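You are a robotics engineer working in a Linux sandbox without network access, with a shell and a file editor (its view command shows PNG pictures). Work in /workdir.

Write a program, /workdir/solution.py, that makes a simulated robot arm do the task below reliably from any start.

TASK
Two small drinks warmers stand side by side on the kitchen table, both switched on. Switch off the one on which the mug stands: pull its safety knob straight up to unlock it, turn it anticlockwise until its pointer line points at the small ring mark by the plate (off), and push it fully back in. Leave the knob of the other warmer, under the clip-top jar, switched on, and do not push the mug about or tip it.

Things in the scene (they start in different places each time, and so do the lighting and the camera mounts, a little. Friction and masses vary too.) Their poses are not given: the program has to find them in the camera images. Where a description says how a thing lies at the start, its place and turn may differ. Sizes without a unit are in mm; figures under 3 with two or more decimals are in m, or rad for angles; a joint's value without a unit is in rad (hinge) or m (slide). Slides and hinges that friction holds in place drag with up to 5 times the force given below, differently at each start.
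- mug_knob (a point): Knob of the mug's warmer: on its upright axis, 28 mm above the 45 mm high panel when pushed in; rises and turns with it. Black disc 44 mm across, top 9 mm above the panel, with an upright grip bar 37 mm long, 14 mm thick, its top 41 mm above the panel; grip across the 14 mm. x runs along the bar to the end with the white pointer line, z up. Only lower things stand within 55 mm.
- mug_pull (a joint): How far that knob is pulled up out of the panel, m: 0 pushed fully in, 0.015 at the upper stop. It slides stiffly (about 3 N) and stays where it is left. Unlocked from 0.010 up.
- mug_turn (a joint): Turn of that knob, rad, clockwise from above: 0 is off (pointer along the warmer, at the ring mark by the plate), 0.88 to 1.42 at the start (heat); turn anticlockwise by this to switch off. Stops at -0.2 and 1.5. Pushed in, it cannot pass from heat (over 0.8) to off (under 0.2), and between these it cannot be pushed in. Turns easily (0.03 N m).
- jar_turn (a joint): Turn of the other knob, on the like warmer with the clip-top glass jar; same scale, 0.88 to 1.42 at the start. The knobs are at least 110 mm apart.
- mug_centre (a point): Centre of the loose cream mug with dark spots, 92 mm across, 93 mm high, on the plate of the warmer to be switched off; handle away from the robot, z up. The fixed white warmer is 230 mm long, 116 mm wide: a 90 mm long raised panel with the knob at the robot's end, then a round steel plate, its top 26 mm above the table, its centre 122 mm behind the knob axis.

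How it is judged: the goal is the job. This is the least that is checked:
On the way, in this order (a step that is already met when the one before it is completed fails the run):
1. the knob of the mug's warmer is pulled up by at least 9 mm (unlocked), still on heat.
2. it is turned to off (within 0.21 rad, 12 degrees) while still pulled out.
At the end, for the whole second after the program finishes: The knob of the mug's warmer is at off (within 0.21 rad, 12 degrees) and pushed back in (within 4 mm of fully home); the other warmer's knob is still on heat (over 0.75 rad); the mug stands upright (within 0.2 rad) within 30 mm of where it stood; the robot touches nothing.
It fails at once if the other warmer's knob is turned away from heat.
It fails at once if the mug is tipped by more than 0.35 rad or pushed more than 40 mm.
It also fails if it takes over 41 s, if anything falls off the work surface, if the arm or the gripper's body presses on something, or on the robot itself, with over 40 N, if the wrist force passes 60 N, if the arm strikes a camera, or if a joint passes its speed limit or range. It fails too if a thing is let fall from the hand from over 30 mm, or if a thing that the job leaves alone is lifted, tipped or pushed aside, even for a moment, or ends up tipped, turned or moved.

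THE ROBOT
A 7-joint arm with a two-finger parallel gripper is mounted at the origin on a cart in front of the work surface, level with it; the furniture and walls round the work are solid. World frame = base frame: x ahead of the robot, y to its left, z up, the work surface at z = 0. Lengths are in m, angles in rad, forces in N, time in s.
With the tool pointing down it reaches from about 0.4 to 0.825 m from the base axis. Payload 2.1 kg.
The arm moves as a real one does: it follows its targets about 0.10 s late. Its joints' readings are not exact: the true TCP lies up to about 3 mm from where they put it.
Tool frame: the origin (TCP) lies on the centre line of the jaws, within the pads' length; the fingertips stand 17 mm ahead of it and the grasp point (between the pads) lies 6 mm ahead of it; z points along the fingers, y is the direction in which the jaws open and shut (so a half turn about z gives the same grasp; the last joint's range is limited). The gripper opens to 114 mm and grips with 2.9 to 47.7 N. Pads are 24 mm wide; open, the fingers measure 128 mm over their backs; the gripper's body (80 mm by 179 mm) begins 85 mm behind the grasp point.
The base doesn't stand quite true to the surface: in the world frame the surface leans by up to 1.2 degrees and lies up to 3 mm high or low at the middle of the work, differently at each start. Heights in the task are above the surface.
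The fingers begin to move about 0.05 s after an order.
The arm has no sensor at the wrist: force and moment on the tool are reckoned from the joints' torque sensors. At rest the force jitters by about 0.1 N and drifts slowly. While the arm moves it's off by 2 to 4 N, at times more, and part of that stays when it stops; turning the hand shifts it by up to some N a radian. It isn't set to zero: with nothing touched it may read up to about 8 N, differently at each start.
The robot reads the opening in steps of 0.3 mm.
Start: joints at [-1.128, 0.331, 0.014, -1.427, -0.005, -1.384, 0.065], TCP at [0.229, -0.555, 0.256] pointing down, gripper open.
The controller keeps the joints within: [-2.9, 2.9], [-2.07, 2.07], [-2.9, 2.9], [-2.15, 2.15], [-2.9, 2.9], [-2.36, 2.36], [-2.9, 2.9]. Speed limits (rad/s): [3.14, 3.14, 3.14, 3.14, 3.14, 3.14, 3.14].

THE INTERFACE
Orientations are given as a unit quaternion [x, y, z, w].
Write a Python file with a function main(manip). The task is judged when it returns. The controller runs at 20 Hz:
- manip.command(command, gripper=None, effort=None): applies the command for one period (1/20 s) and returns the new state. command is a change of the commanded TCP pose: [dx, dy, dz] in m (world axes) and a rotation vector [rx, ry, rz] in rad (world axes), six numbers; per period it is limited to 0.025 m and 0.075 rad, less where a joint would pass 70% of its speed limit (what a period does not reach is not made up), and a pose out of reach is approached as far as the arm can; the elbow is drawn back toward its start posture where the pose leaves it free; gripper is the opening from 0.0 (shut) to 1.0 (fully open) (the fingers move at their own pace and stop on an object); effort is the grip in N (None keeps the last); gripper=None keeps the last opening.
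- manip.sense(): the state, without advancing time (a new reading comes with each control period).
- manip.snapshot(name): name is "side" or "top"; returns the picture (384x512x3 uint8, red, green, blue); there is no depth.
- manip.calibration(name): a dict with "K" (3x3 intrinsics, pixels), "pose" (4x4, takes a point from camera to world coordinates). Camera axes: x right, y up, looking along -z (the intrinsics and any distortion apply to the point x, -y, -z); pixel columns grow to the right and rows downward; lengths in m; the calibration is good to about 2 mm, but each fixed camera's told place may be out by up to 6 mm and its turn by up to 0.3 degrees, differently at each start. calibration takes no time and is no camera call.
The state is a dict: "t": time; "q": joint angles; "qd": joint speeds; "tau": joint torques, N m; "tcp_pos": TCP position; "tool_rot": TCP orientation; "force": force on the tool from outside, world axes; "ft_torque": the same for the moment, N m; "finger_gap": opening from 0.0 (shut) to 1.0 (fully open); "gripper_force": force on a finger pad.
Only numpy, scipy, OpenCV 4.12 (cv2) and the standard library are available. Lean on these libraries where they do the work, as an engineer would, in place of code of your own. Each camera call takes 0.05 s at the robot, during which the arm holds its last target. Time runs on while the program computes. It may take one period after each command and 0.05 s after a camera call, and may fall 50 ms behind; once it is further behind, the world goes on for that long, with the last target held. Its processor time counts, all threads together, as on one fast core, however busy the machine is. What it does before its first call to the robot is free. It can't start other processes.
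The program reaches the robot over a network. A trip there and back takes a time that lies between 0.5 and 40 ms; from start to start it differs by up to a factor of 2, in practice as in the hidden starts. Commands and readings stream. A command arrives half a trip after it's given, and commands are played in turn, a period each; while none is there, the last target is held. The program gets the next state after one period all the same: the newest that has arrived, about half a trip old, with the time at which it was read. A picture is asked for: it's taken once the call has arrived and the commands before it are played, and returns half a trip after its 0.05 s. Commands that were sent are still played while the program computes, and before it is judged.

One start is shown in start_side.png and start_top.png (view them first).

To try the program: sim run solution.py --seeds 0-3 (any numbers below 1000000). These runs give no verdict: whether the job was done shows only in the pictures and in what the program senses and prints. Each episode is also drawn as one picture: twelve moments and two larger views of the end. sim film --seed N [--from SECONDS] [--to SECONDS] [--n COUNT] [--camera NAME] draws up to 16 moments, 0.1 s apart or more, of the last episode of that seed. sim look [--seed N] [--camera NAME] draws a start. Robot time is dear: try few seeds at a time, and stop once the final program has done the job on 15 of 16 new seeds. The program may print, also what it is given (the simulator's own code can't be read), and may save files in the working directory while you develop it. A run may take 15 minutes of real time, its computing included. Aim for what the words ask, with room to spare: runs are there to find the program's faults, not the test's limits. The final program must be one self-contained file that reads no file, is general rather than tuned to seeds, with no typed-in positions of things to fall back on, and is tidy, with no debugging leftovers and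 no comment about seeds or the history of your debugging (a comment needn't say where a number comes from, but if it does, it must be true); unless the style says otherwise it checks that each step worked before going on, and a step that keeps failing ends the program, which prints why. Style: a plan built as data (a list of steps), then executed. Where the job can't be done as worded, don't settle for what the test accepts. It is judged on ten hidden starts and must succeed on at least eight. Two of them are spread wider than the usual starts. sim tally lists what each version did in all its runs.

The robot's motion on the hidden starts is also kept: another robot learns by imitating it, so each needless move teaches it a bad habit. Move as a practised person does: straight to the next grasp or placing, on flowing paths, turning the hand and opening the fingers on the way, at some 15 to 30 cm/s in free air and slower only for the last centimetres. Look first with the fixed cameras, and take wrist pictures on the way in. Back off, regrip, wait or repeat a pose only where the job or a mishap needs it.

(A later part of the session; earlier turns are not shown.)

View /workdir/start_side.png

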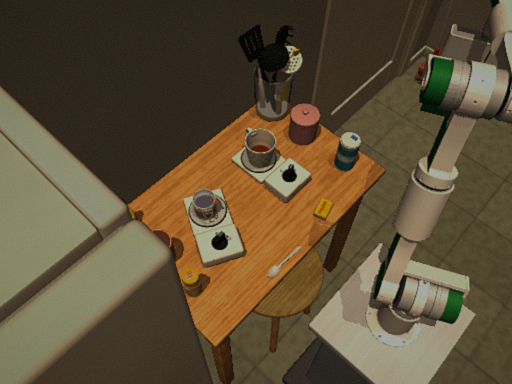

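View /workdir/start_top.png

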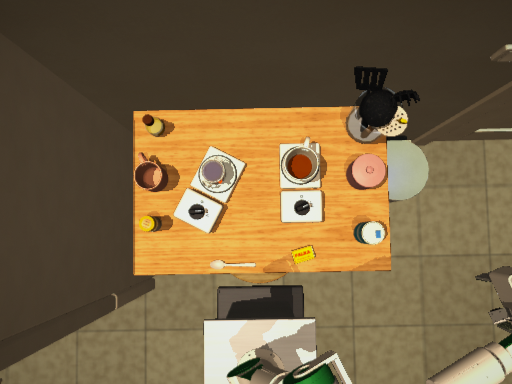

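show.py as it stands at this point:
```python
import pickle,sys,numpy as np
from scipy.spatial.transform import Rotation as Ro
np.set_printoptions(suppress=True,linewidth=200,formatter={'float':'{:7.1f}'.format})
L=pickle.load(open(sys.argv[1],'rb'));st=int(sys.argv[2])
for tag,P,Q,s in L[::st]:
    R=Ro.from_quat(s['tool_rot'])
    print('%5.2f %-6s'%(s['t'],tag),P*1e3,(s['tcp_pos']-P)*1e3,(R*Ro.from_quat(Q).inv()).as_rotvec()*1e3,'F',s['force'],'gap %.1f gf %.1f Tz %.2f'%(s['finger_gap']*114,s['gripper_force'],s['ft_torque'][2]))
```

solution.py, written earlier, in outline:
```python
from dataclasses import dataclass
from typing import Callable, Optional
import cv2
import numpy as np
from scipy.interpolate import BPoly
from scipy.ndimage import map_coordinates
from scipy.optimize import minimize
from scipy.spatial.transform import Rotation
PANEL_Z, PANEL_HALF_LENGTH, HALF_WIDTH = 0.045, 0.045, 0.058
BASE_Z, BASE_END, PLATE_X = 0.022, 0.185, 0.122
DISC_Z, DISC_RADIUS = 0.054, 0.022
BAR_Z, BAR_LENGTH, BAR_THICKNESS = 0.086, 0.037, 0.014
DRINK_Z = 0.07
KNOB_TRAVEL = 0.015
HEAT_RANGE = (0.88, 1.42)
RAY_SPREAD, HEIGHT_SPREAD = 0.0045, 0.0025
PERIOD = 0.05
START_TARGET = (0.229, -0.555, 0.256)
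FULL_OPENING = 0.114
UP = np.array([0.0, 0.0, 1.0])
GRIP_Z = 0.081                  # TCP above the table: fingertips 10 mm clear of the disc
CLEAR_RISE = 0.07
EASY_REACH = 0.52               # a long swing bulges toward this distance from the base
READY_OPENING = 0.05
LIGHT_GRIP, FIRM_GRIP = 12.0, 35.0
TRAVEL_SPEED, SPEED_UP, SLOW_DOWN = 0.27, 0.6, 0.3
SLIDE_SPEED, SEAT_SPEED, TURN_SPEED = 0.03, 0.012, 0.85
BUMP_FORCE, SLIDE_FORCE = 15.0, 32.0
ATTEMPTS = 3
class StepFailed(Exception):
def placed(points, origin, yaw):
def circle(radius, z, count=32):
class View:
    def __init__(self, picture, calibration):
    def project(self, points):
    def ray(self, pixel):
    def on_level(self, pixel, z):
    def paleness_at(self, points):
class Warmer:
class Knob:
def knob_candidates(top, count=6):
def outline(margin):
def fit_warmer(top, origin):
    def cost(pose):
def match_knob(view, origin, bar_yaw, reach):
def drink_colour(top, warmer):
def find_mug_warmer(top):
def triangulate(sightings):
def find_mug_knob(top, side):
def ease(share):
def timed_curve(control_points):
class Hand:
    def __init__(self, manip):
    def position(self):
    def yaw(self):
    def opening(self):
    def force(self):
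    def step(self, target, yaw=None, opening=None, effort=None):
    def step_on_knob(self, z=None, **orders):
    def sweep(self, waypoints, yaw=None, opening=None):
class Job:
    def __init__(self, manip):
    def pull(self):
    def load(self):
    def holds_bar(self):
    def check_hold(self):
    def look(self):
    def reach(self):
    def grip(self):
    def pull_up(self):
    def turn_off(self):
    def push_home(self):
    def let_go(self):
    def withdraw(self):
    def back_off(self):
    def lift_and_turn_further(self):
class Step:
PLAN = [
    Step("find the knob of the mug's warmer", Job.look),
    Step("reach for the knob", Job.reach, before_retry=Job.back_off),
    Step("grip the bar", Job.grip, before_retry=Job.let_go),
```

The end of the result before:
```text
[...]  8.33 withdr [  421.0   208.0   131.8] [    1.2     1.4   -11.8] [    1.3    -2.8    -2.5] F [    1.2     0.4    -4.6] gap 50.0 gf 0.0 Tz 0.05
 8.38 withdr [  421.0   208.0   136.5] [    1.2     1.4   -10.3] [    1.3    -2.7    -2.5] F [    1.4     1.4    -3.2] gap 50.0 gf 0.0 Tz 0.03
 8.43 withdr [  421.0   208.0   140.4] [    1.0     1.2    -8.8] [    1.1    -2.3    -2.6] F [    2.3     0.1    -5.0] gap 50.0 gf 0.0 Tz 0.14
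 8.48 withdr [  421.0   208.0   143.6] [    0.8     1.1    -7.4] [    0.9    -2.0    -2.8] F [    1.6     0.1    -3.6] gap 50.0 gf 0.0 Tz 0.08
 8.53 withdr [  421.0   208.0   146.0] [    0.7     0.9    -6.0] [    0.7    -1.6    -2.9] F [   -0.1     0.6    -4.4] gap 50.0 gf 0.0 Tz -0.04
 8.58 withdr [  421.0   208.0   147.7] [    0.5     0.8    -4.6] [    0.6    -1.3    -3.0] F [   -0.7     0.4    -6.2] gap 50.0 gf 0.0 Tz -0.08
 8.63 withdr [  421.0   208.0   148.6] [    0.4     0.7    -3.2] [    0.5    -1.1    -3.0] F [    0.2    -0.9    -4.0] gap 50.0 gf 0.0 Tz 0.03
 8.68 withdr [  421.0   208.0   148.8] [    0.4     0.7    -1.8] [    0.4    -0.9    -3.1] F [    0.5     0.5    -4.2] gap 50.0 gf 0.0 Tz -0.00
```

```bash
cd /workdir; sim film --seed 2 --from 3.2 --to 8.6 --n 12 --camera side; python show.py data/log_4db5bf.pkl 2 | tail -n +30;python show.py data/log_1ffb2c.pkl 2 | tail -n +34
```

View /workdir/pics/film_20_2.png

```text
picture: /workdir/pics/part_0_2.png
 3.23 reach  [  521.6   -69.3    85.6] [    1.0     2.2     8.2] [    0.2    -3.2    -0.7] F [    1.0    -0.5     1.3] gap 50.0 gf 0.0 Tz 0.03
 3.33 reach  [  521.6   -69.3    81.9] [    0.6     1.3     4.5] [   -0.2    -1.8    -1.9] F [    0.3    -0.5     1.1] gap 50.0 gf 0.0 Tz -0.00
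 3.43 reach  [  521.6   -69.3    80.9] [    0.3     0.7     1.4] [   -0.7    -0.8    -2.0] F [    0.1    -0.6     1.2] gap 50.0 gf 0.0 Tz -0.01
 3.53 grip   [  521.6   -69.3    80.9] [    0.1     0.5    -0.1] [   -0.5    -0.3    -2.2] F [    1.6    -0.7     1.8] gap 47.7 gf 0.0 Tz 0.05
 3.63 grip   [  521.6   -69.3    80.9] [   -0.6     0.4    -0.8] [   -0.3     1.0    -2.3] F [    0.9    -0.4     0.1] gap 36.5 gf 0.0 Tz 0.02
 3.73 grip   [  521.6   -69.3    80.9] [   -1.4     0.5    -1.3] [   -0.2     2.2    -2.1] F [   -0.2     0.2     1.1] gap 23.0 gf 0.9 Tz 0.01
 3.83 grip   [  521.8   -69.0    80.9] [    1.4     1.3    -1.1] [    0.4    -4.9     7.2] F [    4.1     0.7    -3.4] gap 14.4 gf 11.7 Tz 0.09
 3.93 pull_u [  522.2   -68.7    82.4] [    1.1     0.9    -2.6] [    0.4    -4.2     4.2] F [    4.6     0.7    -4.8] gap 14.1 gf 34.5 Tz 0.06
 4.03 pull_u [  522.5   -68.4    85.4] [    0.8     0.7    -4.2] [    0.2    -2.3     1.9] F [    5.1     0.9    -5.3] gap 14.1 gf 34.6 Tz 0.07
 4.13 pull_u [  522.7   -68.2    88.4] [    0.6     0.5    -5.3] [    0.3     0.1    -0.3] F [    5.1    -0.4    -4.9] gap 14.1 gf 34.6 Tz 0.05
 4.23 pull_u [  522.9   -68.1    91.4] [    0.4     0.3    -5.6] [    0.3     1.2    -0.7] F [    5.5     0.1    -5.1] gap 14.1 gf 34.6 Tz 0.08
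 4.33 pull_u [  523.0   -68.0    94.4] [    0.2     0.2    -5.3] [    0.1     1.5    -1.2] F [    4.0    -1.3    -6.2] gap 14.1 gf 34.6 Tz 0.02
 4.43 pull_u [  523.0   -68.0    97.4] [    0.1     0.1    -4.7] [   -0.1     1.3    -1.7] F [    4.3    -1.1    -5.2] gap 14.1 gf 34.6 Tz 0.04
 4.53 turn_o [  523.0   -67.9    97.4] [   -0.0     0.1    -2.5] [   -0.0     0.6   -13.5] F [    5.6    -1.7   -11.3] gap 14.1 gf 34.6 Tz 0.00
 4.63 turn_o [  523.0   -67.9    97.3] [   -0.0     0.1    -2.4] [   -0.0    -0.0   -45.7] F [    6.9    -0.5   -11.2] gap 14.1 gf 34.6 Tz -0.09
 4.73 turn_o [  523.0   -67.9    97.2] [    0.1     0.1    -2.3] [    0.4    -0.4   -69.3] F [    7.4    -0.0   -12.5] gap 14.1 gf 34.6 Tz -0.10
 4.83 turn_o [  523.1   -67.8    97.0] [    0.3     0.1    -2.1] [    0.5    -0.7   -90.6] F [    7.8     1.5   -11.0] gap 14.1 gf 34.6 Tz -0.07
 4.93 turn_o [  523.2   -67.8    96.8] [    0.5     0.3    -1.9] [    0.6    -0.4  -108.4] F [    7.8    -1.2   -13.9] gap 14.1 gf 34.6 Tz -0.08
 5.03 turn_o [  523.3   -67.7    96.6] [    0.7     0.4    -1.7] [    1.0     0.1  -123.2] F [    7.4    -0.9   -14.5] gap 14.1 gf 34.5 Tz -0.06
 5.13 turn_o [  523.5   -67.6    96.4] [    0.8     0.5    -1.5] [    1.3     0.1  -133.8] F [    6.1    -0.2   -13.1] gap 14.1 gf 34.5 Tz -0.08
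 5.23 turn_o [  523.8   -67.4    96.1] [    0.8     0.8    -1.2] [    1.7     0.1  -140.0] F [    5.0     1.6   -11.5] gap 14.1 gf 34.6 Tz -0.05
 5.33 turn_o [  524.0   -67.2    95.9] [    0.9     0.9    -1.0] [    1.9    -0.0  -141.8] F [    4.7    -0.1   -10.9] gap 14.1 gf 34.6 Tz -0.13
 5.43 turn_o [  524.3   -66.9    95.7] [    0.8     1.0    -0.8] [    2.0     0.1  -138.9] F [    4.5     0.5    -9.3] gap 14.1 gf 34.7 Tz -0.11
 5.53 turn_o [  524.5   -66.6    95.4] [    0.7     1.2    -0.5] [    2.2     0.3  -131.7] F [    3.4     1.0    -8.4] gap 14.1 gf 34.8 Tz -0.11
 5.63 turn_o [  524.7   -66.2    95.2] [    0.6     1.2    -0.3] [    2.2     0.6  -120.2] F [    3.1    -0.6    -8.0] gap 14.1 gf 34.8 Tz -0.15
 5.73 turn_o [  524.9   -65.8    95.1] [    0.5     1.2    -0.2] [    2.2     0.9  -104.9] F [    2.8    -0.1    -4.4] gap 14.1 gf 34.8 Tz -0.13
 5.83 turn_o [  525.1   -65.5    94.9] [    0.4     1.2    -0.0] [    2.1     1.2   -86.4] F [    2.1    -0.3    -6.0] gap 14.1 gf 34.9 Tz -0.14
 5.93 turn_o [  525.2   -65.1    94.8] [    0.3     1.1     0.0] [    1.9     1.4   -65.3] F [    0.6     0.4    -5.8] gap 14.1 gf 34.9 Tz -0.13
 6.03 turn_o [  525.3   -64.8    94.8] [    0.2     1.0     0.1] [    1.8     1.5   -42.1] F [    0.4     1.9    -5.5] gap 14.1 gf 34.9 Tz -0.04
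 6.13 push_h [  525.3   -64.5    93.3] [    0.1     0.8     1.6] [    1.0     1.0   -17.6] F [    1.3     2.2    -5.5] gap 14.1 gf 34.9 Tz -0.02
 6.23 push_h [  525.4   -64.3    90.3] [    0.1     0.6     4.5] [    0.4    -0.2    -9.0] F [   -0.5     1.8     0.7] gap 14.1 gf 34.9 Tz -0.07
 6.33 push_h [  525.4   -64.1    87.3] [    0.1     0.5     6.0] [   -0.2    -0.8    -6.3] F [   -1.7     2.4     5.0] gap 14.1 gf 34.9 Tz -0.06
 6.43 push_h [  525.4   -64.0    84.3] [    0.1     0.4     5.2] [   -0.3    -1.1    -4.9] F [   -2.2     1.4     6.0] gap 14.1 gf 34.9 Tz -0.10
 6.53 push_h [  525.5   -63.9    81.3] [    0.2     0.3     4.2] [   -0.2    -1.1    -4.0] F [   -2.4     3.1     7.0] gap 14.1 gf 34.9 Tz -0.03
 6.63 push_h [  525.5   -63.8    79.2] [    0.2     0.2     2.5] [   -0.2    -1.0    -3.4] F [   -1.2     3.8     6.4] gap 14.1 gf 34.9 Tz -0.00
 6.73 push_h [  525.6   -63.7    78.0] [    0.2     0.2     1.6] [   -0.3    -0.4    -2.9] F [   -1.9     3.2    12.9] gap 14.1 gf 34.9 Tz -0.04
 6.83 push_h [  525.6   -63.7    76.8] [    0.1     0.2     2.7] [   -1.2    -0.6    -2.2] F [   -2.5     2.9    17.5] gap 14.1 gf 34.9 Tz -0.06
 6.93 let_go [  525.6   -63.7    78.8] [    0.1     0.2     0.7] [   -1.3    -0.6    -2.1] F [   -2.4     2.8    15.6] gap 14.1 gf 34.9 Tz -0.05
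 7.03 let_go [  525.6   -63.7    79.4] [   -1.3    -1.0    -1.5] [   -1.8     2.4     5.5] F [   -1.3    -0.4     2.8] gap 21.2 gf 0.0 Tz -0.01
 7.13 let_go [  525.6   -63.7    79.5] [   -2.2    -1.6    -2.3] [   -1.0     3.8     0.8] F [   -0.6    -1.1     0.4] gap 34.2 gf 0.0 Tz -0.05
 7.23 withdr [  525.6   -63.7    82.5] [   -2.6    -1.1    -5.2] [   -0.5     4.8    -1.2] F [    0.8    -0.9     0.3] gap 46.5 gf 0.0 Tz -0.03
 7.33 withdr [  525.6   -63.7    91.5] [   -2.4    -0.2   -11.8] [    0.4     7.0    -1.4] F [   -2.0    -0.8    -0.8] gap 49.7 gf 0.0 Tz -0.03
 7.43 withdr [  525.6   -63.7   106.3] [   -1.8     0.2   -17.3] [    0.5     6.9    -1.3] F [   -1.8    -0.7    -2.6] gap 50.0 gf 0.0 Tz -0.04
 7.53 withdr [  525.6   -63.7   120.9] [   -0.7     0.3   -16.5] [    0.1     3.9    -1.0] F [    0.4    -0.1    -0.4] gap 50.0 gf 0.0 Tz 0.00
 7.63 withdr [  525.6   -63.7   132.5] [   -0.1     0.9   -13.3] [   -0.1     2.1    -0.1] F [   -1.1     0.1    -1.2] gap 50.0 gf 0.0 Tz -0.00
 7.73 withdr [  525.6   -63.7   141.1] [    0.1     1.4    -9.9] [    0.1     1.1     0.4] F [   -0.9    -0.7    -1.3] gap 50.0 gf 0.0 Tz -0.03
 7.83 withdr [  525.6   -63.7   146.7] [    0.1     1.0    -6.6] [   -0.1     0.5    -0.6] F [    0.2     0.4    -1.6] gap 50.0 gf 0.0 Tz 0.02
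 7.93 withdr [  525.6   -63.7   149.3] [    0.1     0.7    -3.5] [   -0.0     0.1    -1.2] F [   -0.5     0.3    -0.2] gap 50.0 gf 0.0 Tz 0.01
 3.64 reach  [  422.2   102.1    88.6] [   -1.3     2.5     9.9] [   -0.5    -0.6     1.3] F [   -0.9     2.0    -0.0] gap 50.0 gf 0.0 Tz -0.06
 3.74 reach  [  422.2   102.1    83.5] [   -1.5     1.4     6.2] [   -1.1     1.5     0.3] F [   -3.8     0.3     1.4] gap 50.0 gf 0.0 Tz 0.12
 3.84 reach  [  422.2   102.1    81.6] [   -0.8     0.3     2.6] [   -0.9     1.2    -2.4] F [   -3.8     1.4     1.9] gap 50.0 gf 0.0 Tz 0.06
 3.94 grip   [  422.2   102.1    81.3] [   -0.5    -0.9     0.3] [   -1.3     1.0    -4.2] F [   -3.0     1.2     0.4] gap 50.0 gf 0.0 Tz 0.04
 4.04 grip   [  422.2   102.1    81.3] [   -1.1    -2.0    -0.8] [   -2.3     2.3    -4.8] F [   -2.8     1.0     0.0] gap 42.5 gf 0.0 Tz 0.03
 4.14 grip   [  422.2   102.1    81.3] [   -2.0    -2.1    -1.6] [   -2.3     3.9    -4.5] F [   -2.1     0.3     1.1] gap 29.9 gf 0.0 Tz 0.04
 4.24 grip   [  422.2   102.1    81.3] [    2.8     0.1    -1.0] [    2.0    -9.1     4.8] F [    2.6    -1.3    -6.2] gap 16.4 gf 3.0 Tz 0.13
 4.34 grip   [  423.1   102.2    81.3] [    2.8     0.5    -1.0] [   -2.5   -10.2     5.3] F [    2.4    -2.1    -7.3] gap 14.1 gf 35.0 Tz 0.19
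 4.44 pull_u [  423.9   102.3    84.3] [    2.1     0.3    -3.9] [   -0.7    -8.3     5.1] F [    3.2    -1.1   -12.1] gap 14.1 gf 35.0 Tz 0.16
 4.54 pull_u [  424.5   102.4    87.3] [    1.6     0.2    -5.5] [    0.5    -6.4     5.1] F [    3.9    -0.1   -14.8] gap 14.1 gf 35.0 Tz 0.11
 4.64 pull_u [  424.9   102.4    90.3] [    1.2     0.1    -6.5] [    0.1    -4.1     5.1] F [    3.4    -0.1   -14.8] gap 14.1 gf 35.0 Tz 0.10
 4.74 pull_u [  425.3   102.5    93.3] [    0.9     0.1    -7.5] [   -0.2    -1.9     5.0] F [    4.0     0.7   -13.8] gap 14.1 gf 35.0 Tz 0.06
 4.84 pull_u [  425.6   102.5    96.3] [    0.7     0.1    -7.9] [   -0.3    -0.7     5.0] F [    3.1    -0.0   -14.2] gap 14.1 gf 35.0 Tz 0.11
 4.94 pull_u [  425.8   102.5    99.3] [    0.6     0.1    -8.1] [   -0.3     0.0     5.0] F [    3.0     0.8   -14.9] gap 14.1 gf 35.0 Tz 0.06
 5.04 turn_o [  425.9   102.5   100.8] [    0.5     0.1    -6.7] [   -0.3     0.5     0.6] F [    3.0     0.7   -15.5] gap 14.1 gf 35.0 Tz 0.05
 5.14 turn_o [  426.1   102.5   100.6] [    0.4     0.0    -5.3] [   -0.1     0.6   -34.5] F [    2.3     1.4   -16.2] gap 14.1 gf 35.0 Tz -0.01
 5.24 turn_o [  426.2   102.5   100.2] [    0.2    -0.0    -4.7] [    1.5     0.2   -69.9] F [    3.6     0.3   -17.6] gap 14.1 gf 35.0 Tz -0.01
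 5.34 turn_o [  426.2   102.5    99.7] [    0.1    -0.0    -4.2] [    1.3    -0.4   -97.0] F [    4.2    -0.3   -18.8] gap 14.1 gf 35.0 Tz -0.01
 5.44 turn_o [  426.2   102.5    99.0] [    0.1    -0.0    -3.5] [    1.3    -0.6  -118.4] F [    4.0     1.2   -17.8] gap 14.1 gf 35.0 Tz -0.12
 5.54 turn_o [  426.3   102.5    98.3] [    0.1    -0.0    -2.8] [    1.3    -0.5  -131.8] F [    2.8    -1.5   -16.3] gap 14.1 gf 35.0 Tz 0.00
 5.64 turn_o [  426.3   102.5    97.5] [    0.1    -0.0    -2.1] [    1.4    -0.3  -136.3] F [    2.7    -1.0   -13.0] gap 14.1 gf 35.0 Tz -0.02
 5.74 turn_o [  426.3   102.5    96.8] [    0.1    -0.0    -1.4] [    1.5    -0.1  -131.4] F [    2.4    -2.5    -9.3] gap 14.1 gf 35.0 Tz 0.01
 5.84 turn_o [  426.3   102.5    96.2] [    0.0    -0.0    -0.9] [    1.5     0.1  -117.2] F [    1.9    -2.5    -6.1] gap 14.1 gf 35.0 Tz 0.03
 5.94 turn_o [  426.3   102.5    95.7] [    0.0    -0.0    -0.4] [    1.5     0.3   -94.8] F [   -1.0    -2.9    -3.6] gap 14.1 gf 35.0 Tz 0.03
 6.04 turn_o [  426.4   102.5    95.4] [    0.0    -0.0    -0.2] [    1.3     0.4   -65.6] F [    1.5    -0.6    -2.6] gap 14.1 gf 35.0 Tz -0.07
 6.14 turn_o [  426.4   102.5    95.3] [    0.0    -0.0    -0.1] [    1.1     0.1   -31.9] F [    1.5    -2.7    -0.3] gap 14.1 gf 35.0 Tz 0.06
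 6.24 push_h [  426.4   102.5    92.3] [    0.0     0.0     2.9] [    0.1     0.6    -9.9] F [    1.8    -2.1     6.2] gap 14.1 gf 35.0 Tz 0.04
 6.34 push_h [  426.4   102.5    89.3] [    0.0     0.0     4.9] [   -0.8     1.8    -5.8] F [   -0.5    -4.3    11.4] gap 14.1 gf 35.0 Tz 0.14
 6.44 push_h [  426.4   102.5    86.3] [    0.1     0.0     5.6] [   -0.8     2.9    -6.0] F [   -3.1    -3.6    12.2] gap 14.1 gf 35.0 Tz 0.08
 6.54 push_h [  426.4   102.5    83.3] [    0.0     0.0     5.9] [   -1.2     3.1    -5.8] F [   -3.2    -3.4    12.9] gap 14.1 gf 35.0 Tz 0.05
 6.64 push_h [  426.4   102.5    80.3] [    0.0     0.0     5.8] [   -1.2     3.3    -5.8] F [   -3.0    -4.6    12.8] gap 14.1 gf 35.0 Tz 0.13
 6.74 push_h [  426.4   102.5    78.2] [   -0.0     0.0     4.9] [   -1.2     3.5    -5.8] F [   -1.3    -3.7    12.6] gap 14.1 gf 35.0 Tz 0.12
 6.84 push_h [  426.4   102.5    77.0] [   -0.0    -0.0     4.1] [   -1.2     3.6    -5.8] F [   -0.8    -2.8    13.0] gap 14.1 gf 35.0 Tz 0.07
 6.94 push_h [  426.4   102.5    75.8] [   -0.0    -0.0     4.2] [   -1.3     3.7    -5.8] F [   -1.9    -3.4    16.7] gap 14.1 gf 35.0 Tz 0.11
 7.04 push_h [  426.4   102.5    74.6] [   -0.0     0.0     5.3] [   -2.2     3.1    -4.4] F [   -3.5    -3.9    25.7] gap 14.1 gf 35.0 Tz 0.10
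 7.14 let_go [  426.4   102.5    78.6] [   -0.0     0.0     1.3] [   -1.8     2.7    -4.5] F [   -3.0    -4.0    23.1] gap 14.1 gf 35.0 Tz 0.11
 7.24 let_go [  426.4   102.5    79.6] [    1.3     1.7    -0.6] [    2.1    -2.6     0.2] F [    1.2    -1.9     1.0] gap 21.2 gf 0.0 Tz 0.17
 7.34 let_go [  426.4   102.5    79.8] [    0.4     3.6    -1.0] [    1.8    -1.9     5.4] F [    2.5    -1.4    -0.6] gap 34.2 gf 0.0 Tz 0.14
 7.44 withdr [  426.4   102.5    82.8] [   -1.0     2.1    -3.9] [    0.0     1.6     3.9] F [    1.2    -1.7    -1.2] gap 46.5 gf 0.0 Tz 0.13
 7.54 withdr [  426.4   102.5    91.8] [   -2.4     0.7   -10.9] [   -1.9     7.1     1.8] F [    1.2    -1.6    -3.2] gap 49.7 gf 0.0 Tz 0.11
 7.64 withdr [  426.4   102.5   106.6] [   -2.1    -0.2   -16.3] [   -2.3     7.5    -0.3] F [   -0.8    -1.4    -2.7] gap 50.0 gf 0.0 Tz 0.08
 7.74 withdr [  426.4   102.5   121.2] [   -1.0    -0.5   -16.0] [   -1.6     4.7    -1.7] F [    1.0    -1.5    -2.5] gap 50.0 gf 0.0 Tz 0.10
 7.84 withdr [  426.4   102.5   132.8] [   -0.5    -0.3   -13.1] [   -1.1     3.1    -1.6] F [    1.8    -1.2    -2.4] gap 50.0 gf 0.0 Tz 0.10
 7.94 withdr [  426.4   102.5   141.4] [   -0.4    -0.0   -10.0] [   -0.8     2.4    -1.1] F [    0.3    -0.9    -1.9] gap 50.0 gf 0.0 Tz 0.07
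 8.04 withdr [  426.4   102.5   147.0] [   -0.3     0.4    -6.7] [   -0.5     1.4    -0.2] F [    1.2    -0.8    -3.3] gap 50.0 gf 0.0 Tz 0.07
 8.14 withdr [  426.4   102.5   149.6] [   -0.2     0.9    -3.6] [   -0.1     0.8     0.6] F [    1.1    -1.9    -2.9] gap 50.0 gf 0.0 Tz 0.13
```

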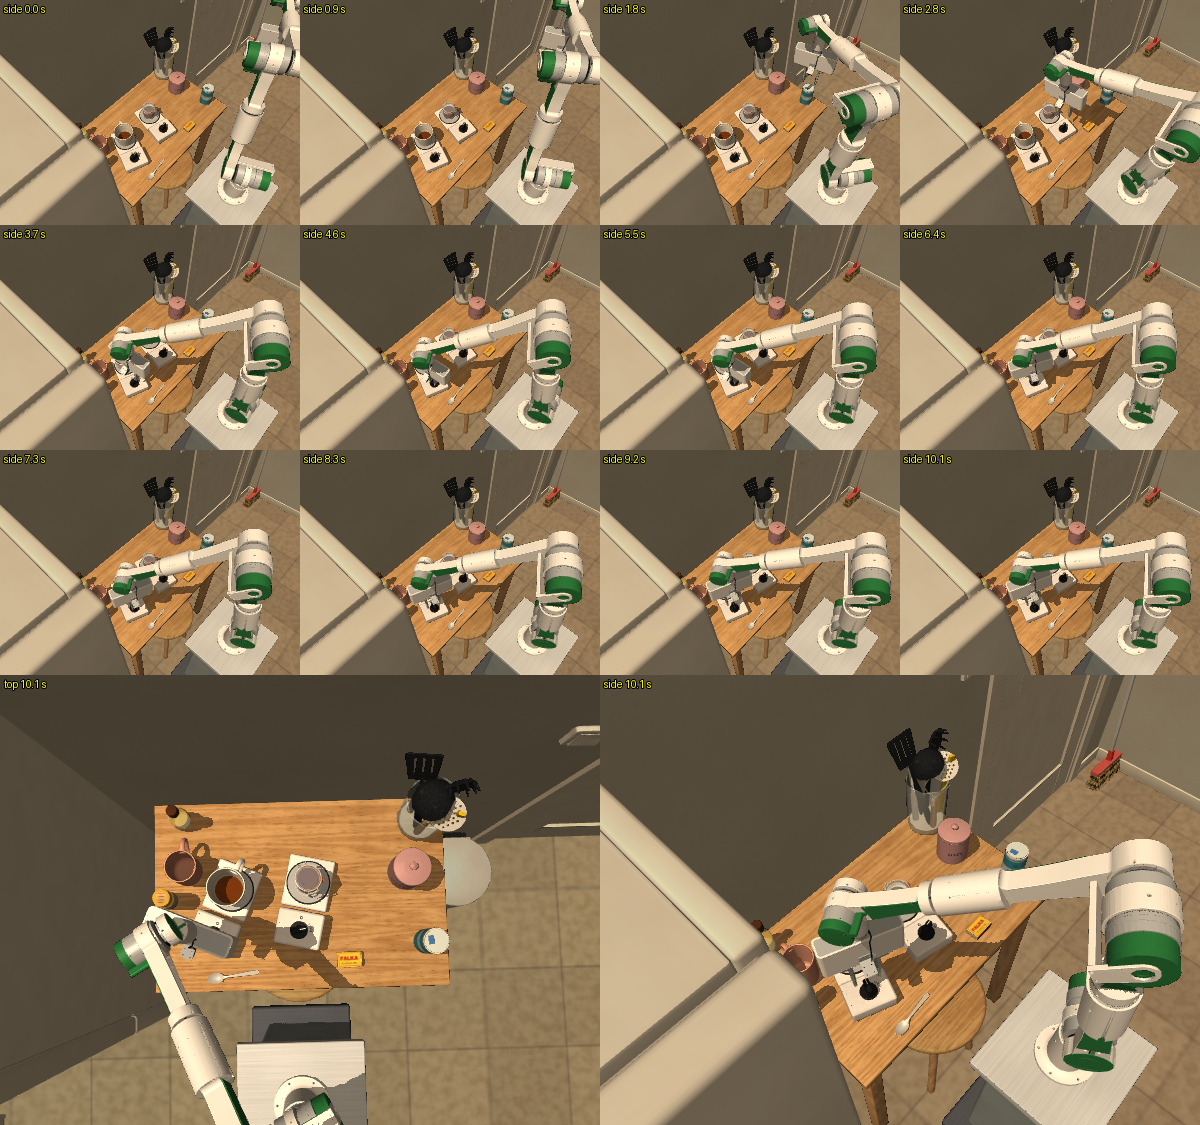

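```bash
cd /workdir; python - <<'E'
import pickle,cv2,numpy as np
from solution import *
f,l,k=pickle.load(open('data/end_9925b2.pkl','rb'))
ims=[]
for n in('top','side'):
    v=View(*l[n]);im=cv2.resize((255*(l[n][0][...,::-1]/255.)**.6).astype(np.uint8),None,fx=1.9,fy=1.9)
    for y,c in((.35,(0,255,0)),(.4,(0,0,255)),(.45,(255,0,0))):
        for x in(.3,.4):
            p=v.project([[x,y,-.75],[x,y,.8]])*1.9;cv2.line(im,tuple(np.int32(p[0])),tuple(np.int32(p[1])),c)
    ims.append(im)
cv2.imwrite('/tmp/a.png',np.hstack(ims))
E
```

View /tmp/a.png

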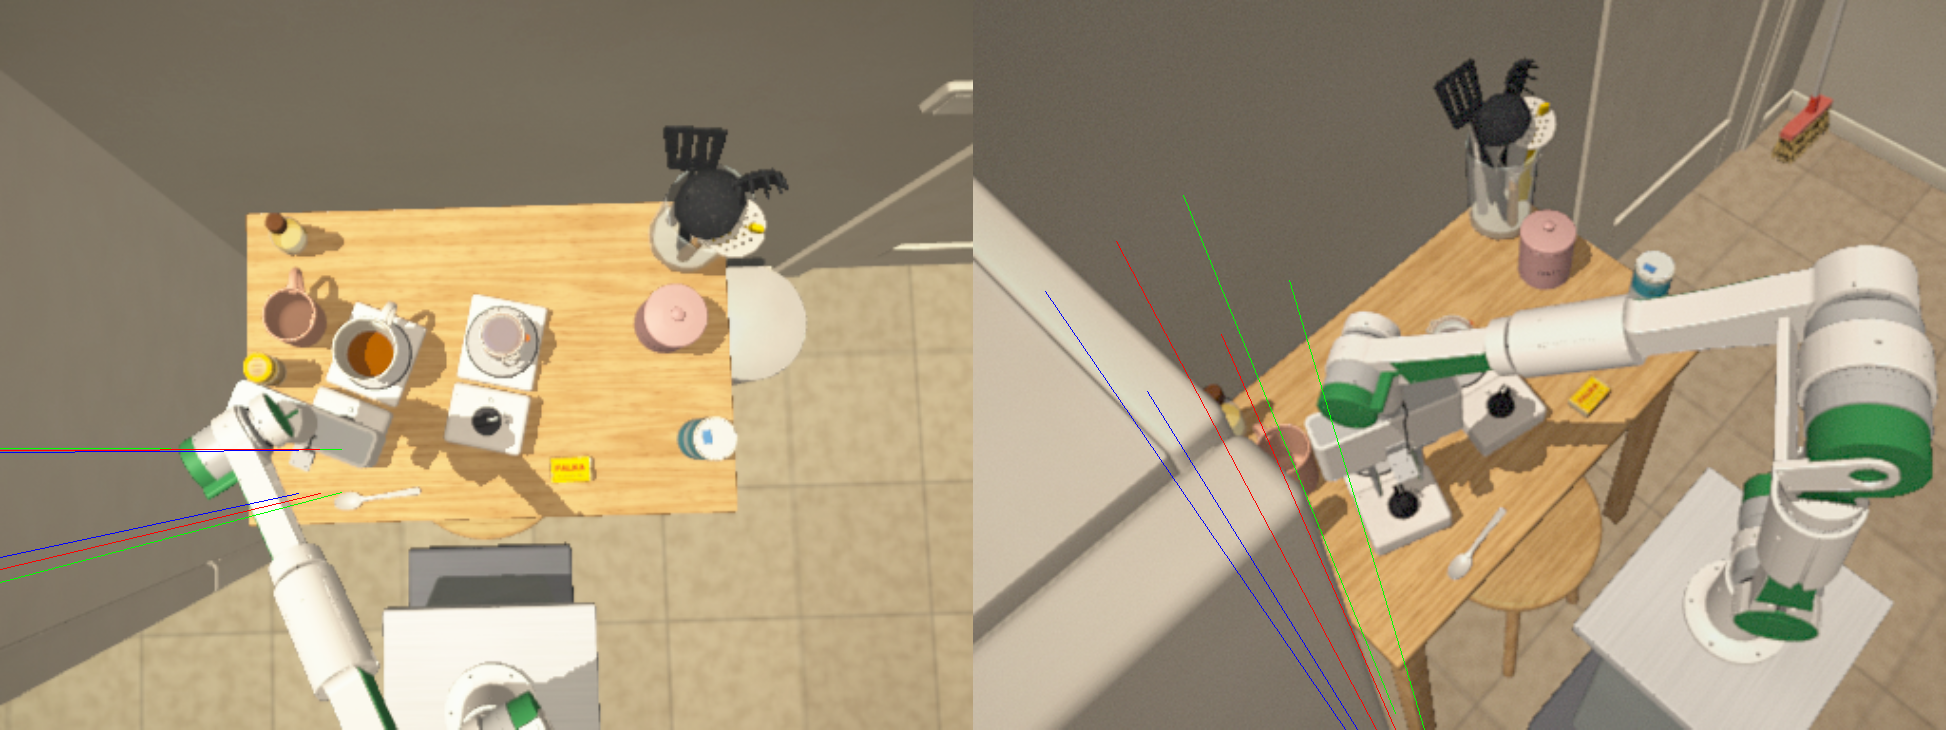

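```bash
cd /workdir; mkdir -p looks; sim look --seed 100 --camera top; python -c "
import cv2,glob
for f in glob.glob('pics/look*'):print(f,cv2.imread(f).shape)"; for s in $(seq 100 199); do p=$(sim look --seed $s --camera top | sed 's/picture: //'); mv $p looks/$s.png; done; ls looks | wc -l; sim tally
```

```text
picture: /workdir/pics/look_2.png
pics/look_1.png (384, 512, 3)
pics/look_2.png (384, 512, 3)
100
version 1, cap.py: 2 runs, on seeds 0-1; peak wrist force 0 N, highest fall 0 mm, largest shift of a thing to be left alone 1 mm
version 2, cap.py: 14 runs, on seeds 2-15; peak wrist force 1 N, highest fall 0 mm, largest shift of a thing to be left alone 1 mm
version 3, exp.py: 1 runs, on seeds 11; peak wrist force 34 N, highest fall 0 mm, largest shift of a thing to be left alone 0 mm
version 4, dev.py: 3 runs, on seeds 2-4; peak wrist force 28 N, highest fall 0 mm, largest shift of a thing to be left alone 0 mm
The program as it stands hasn't run.
```

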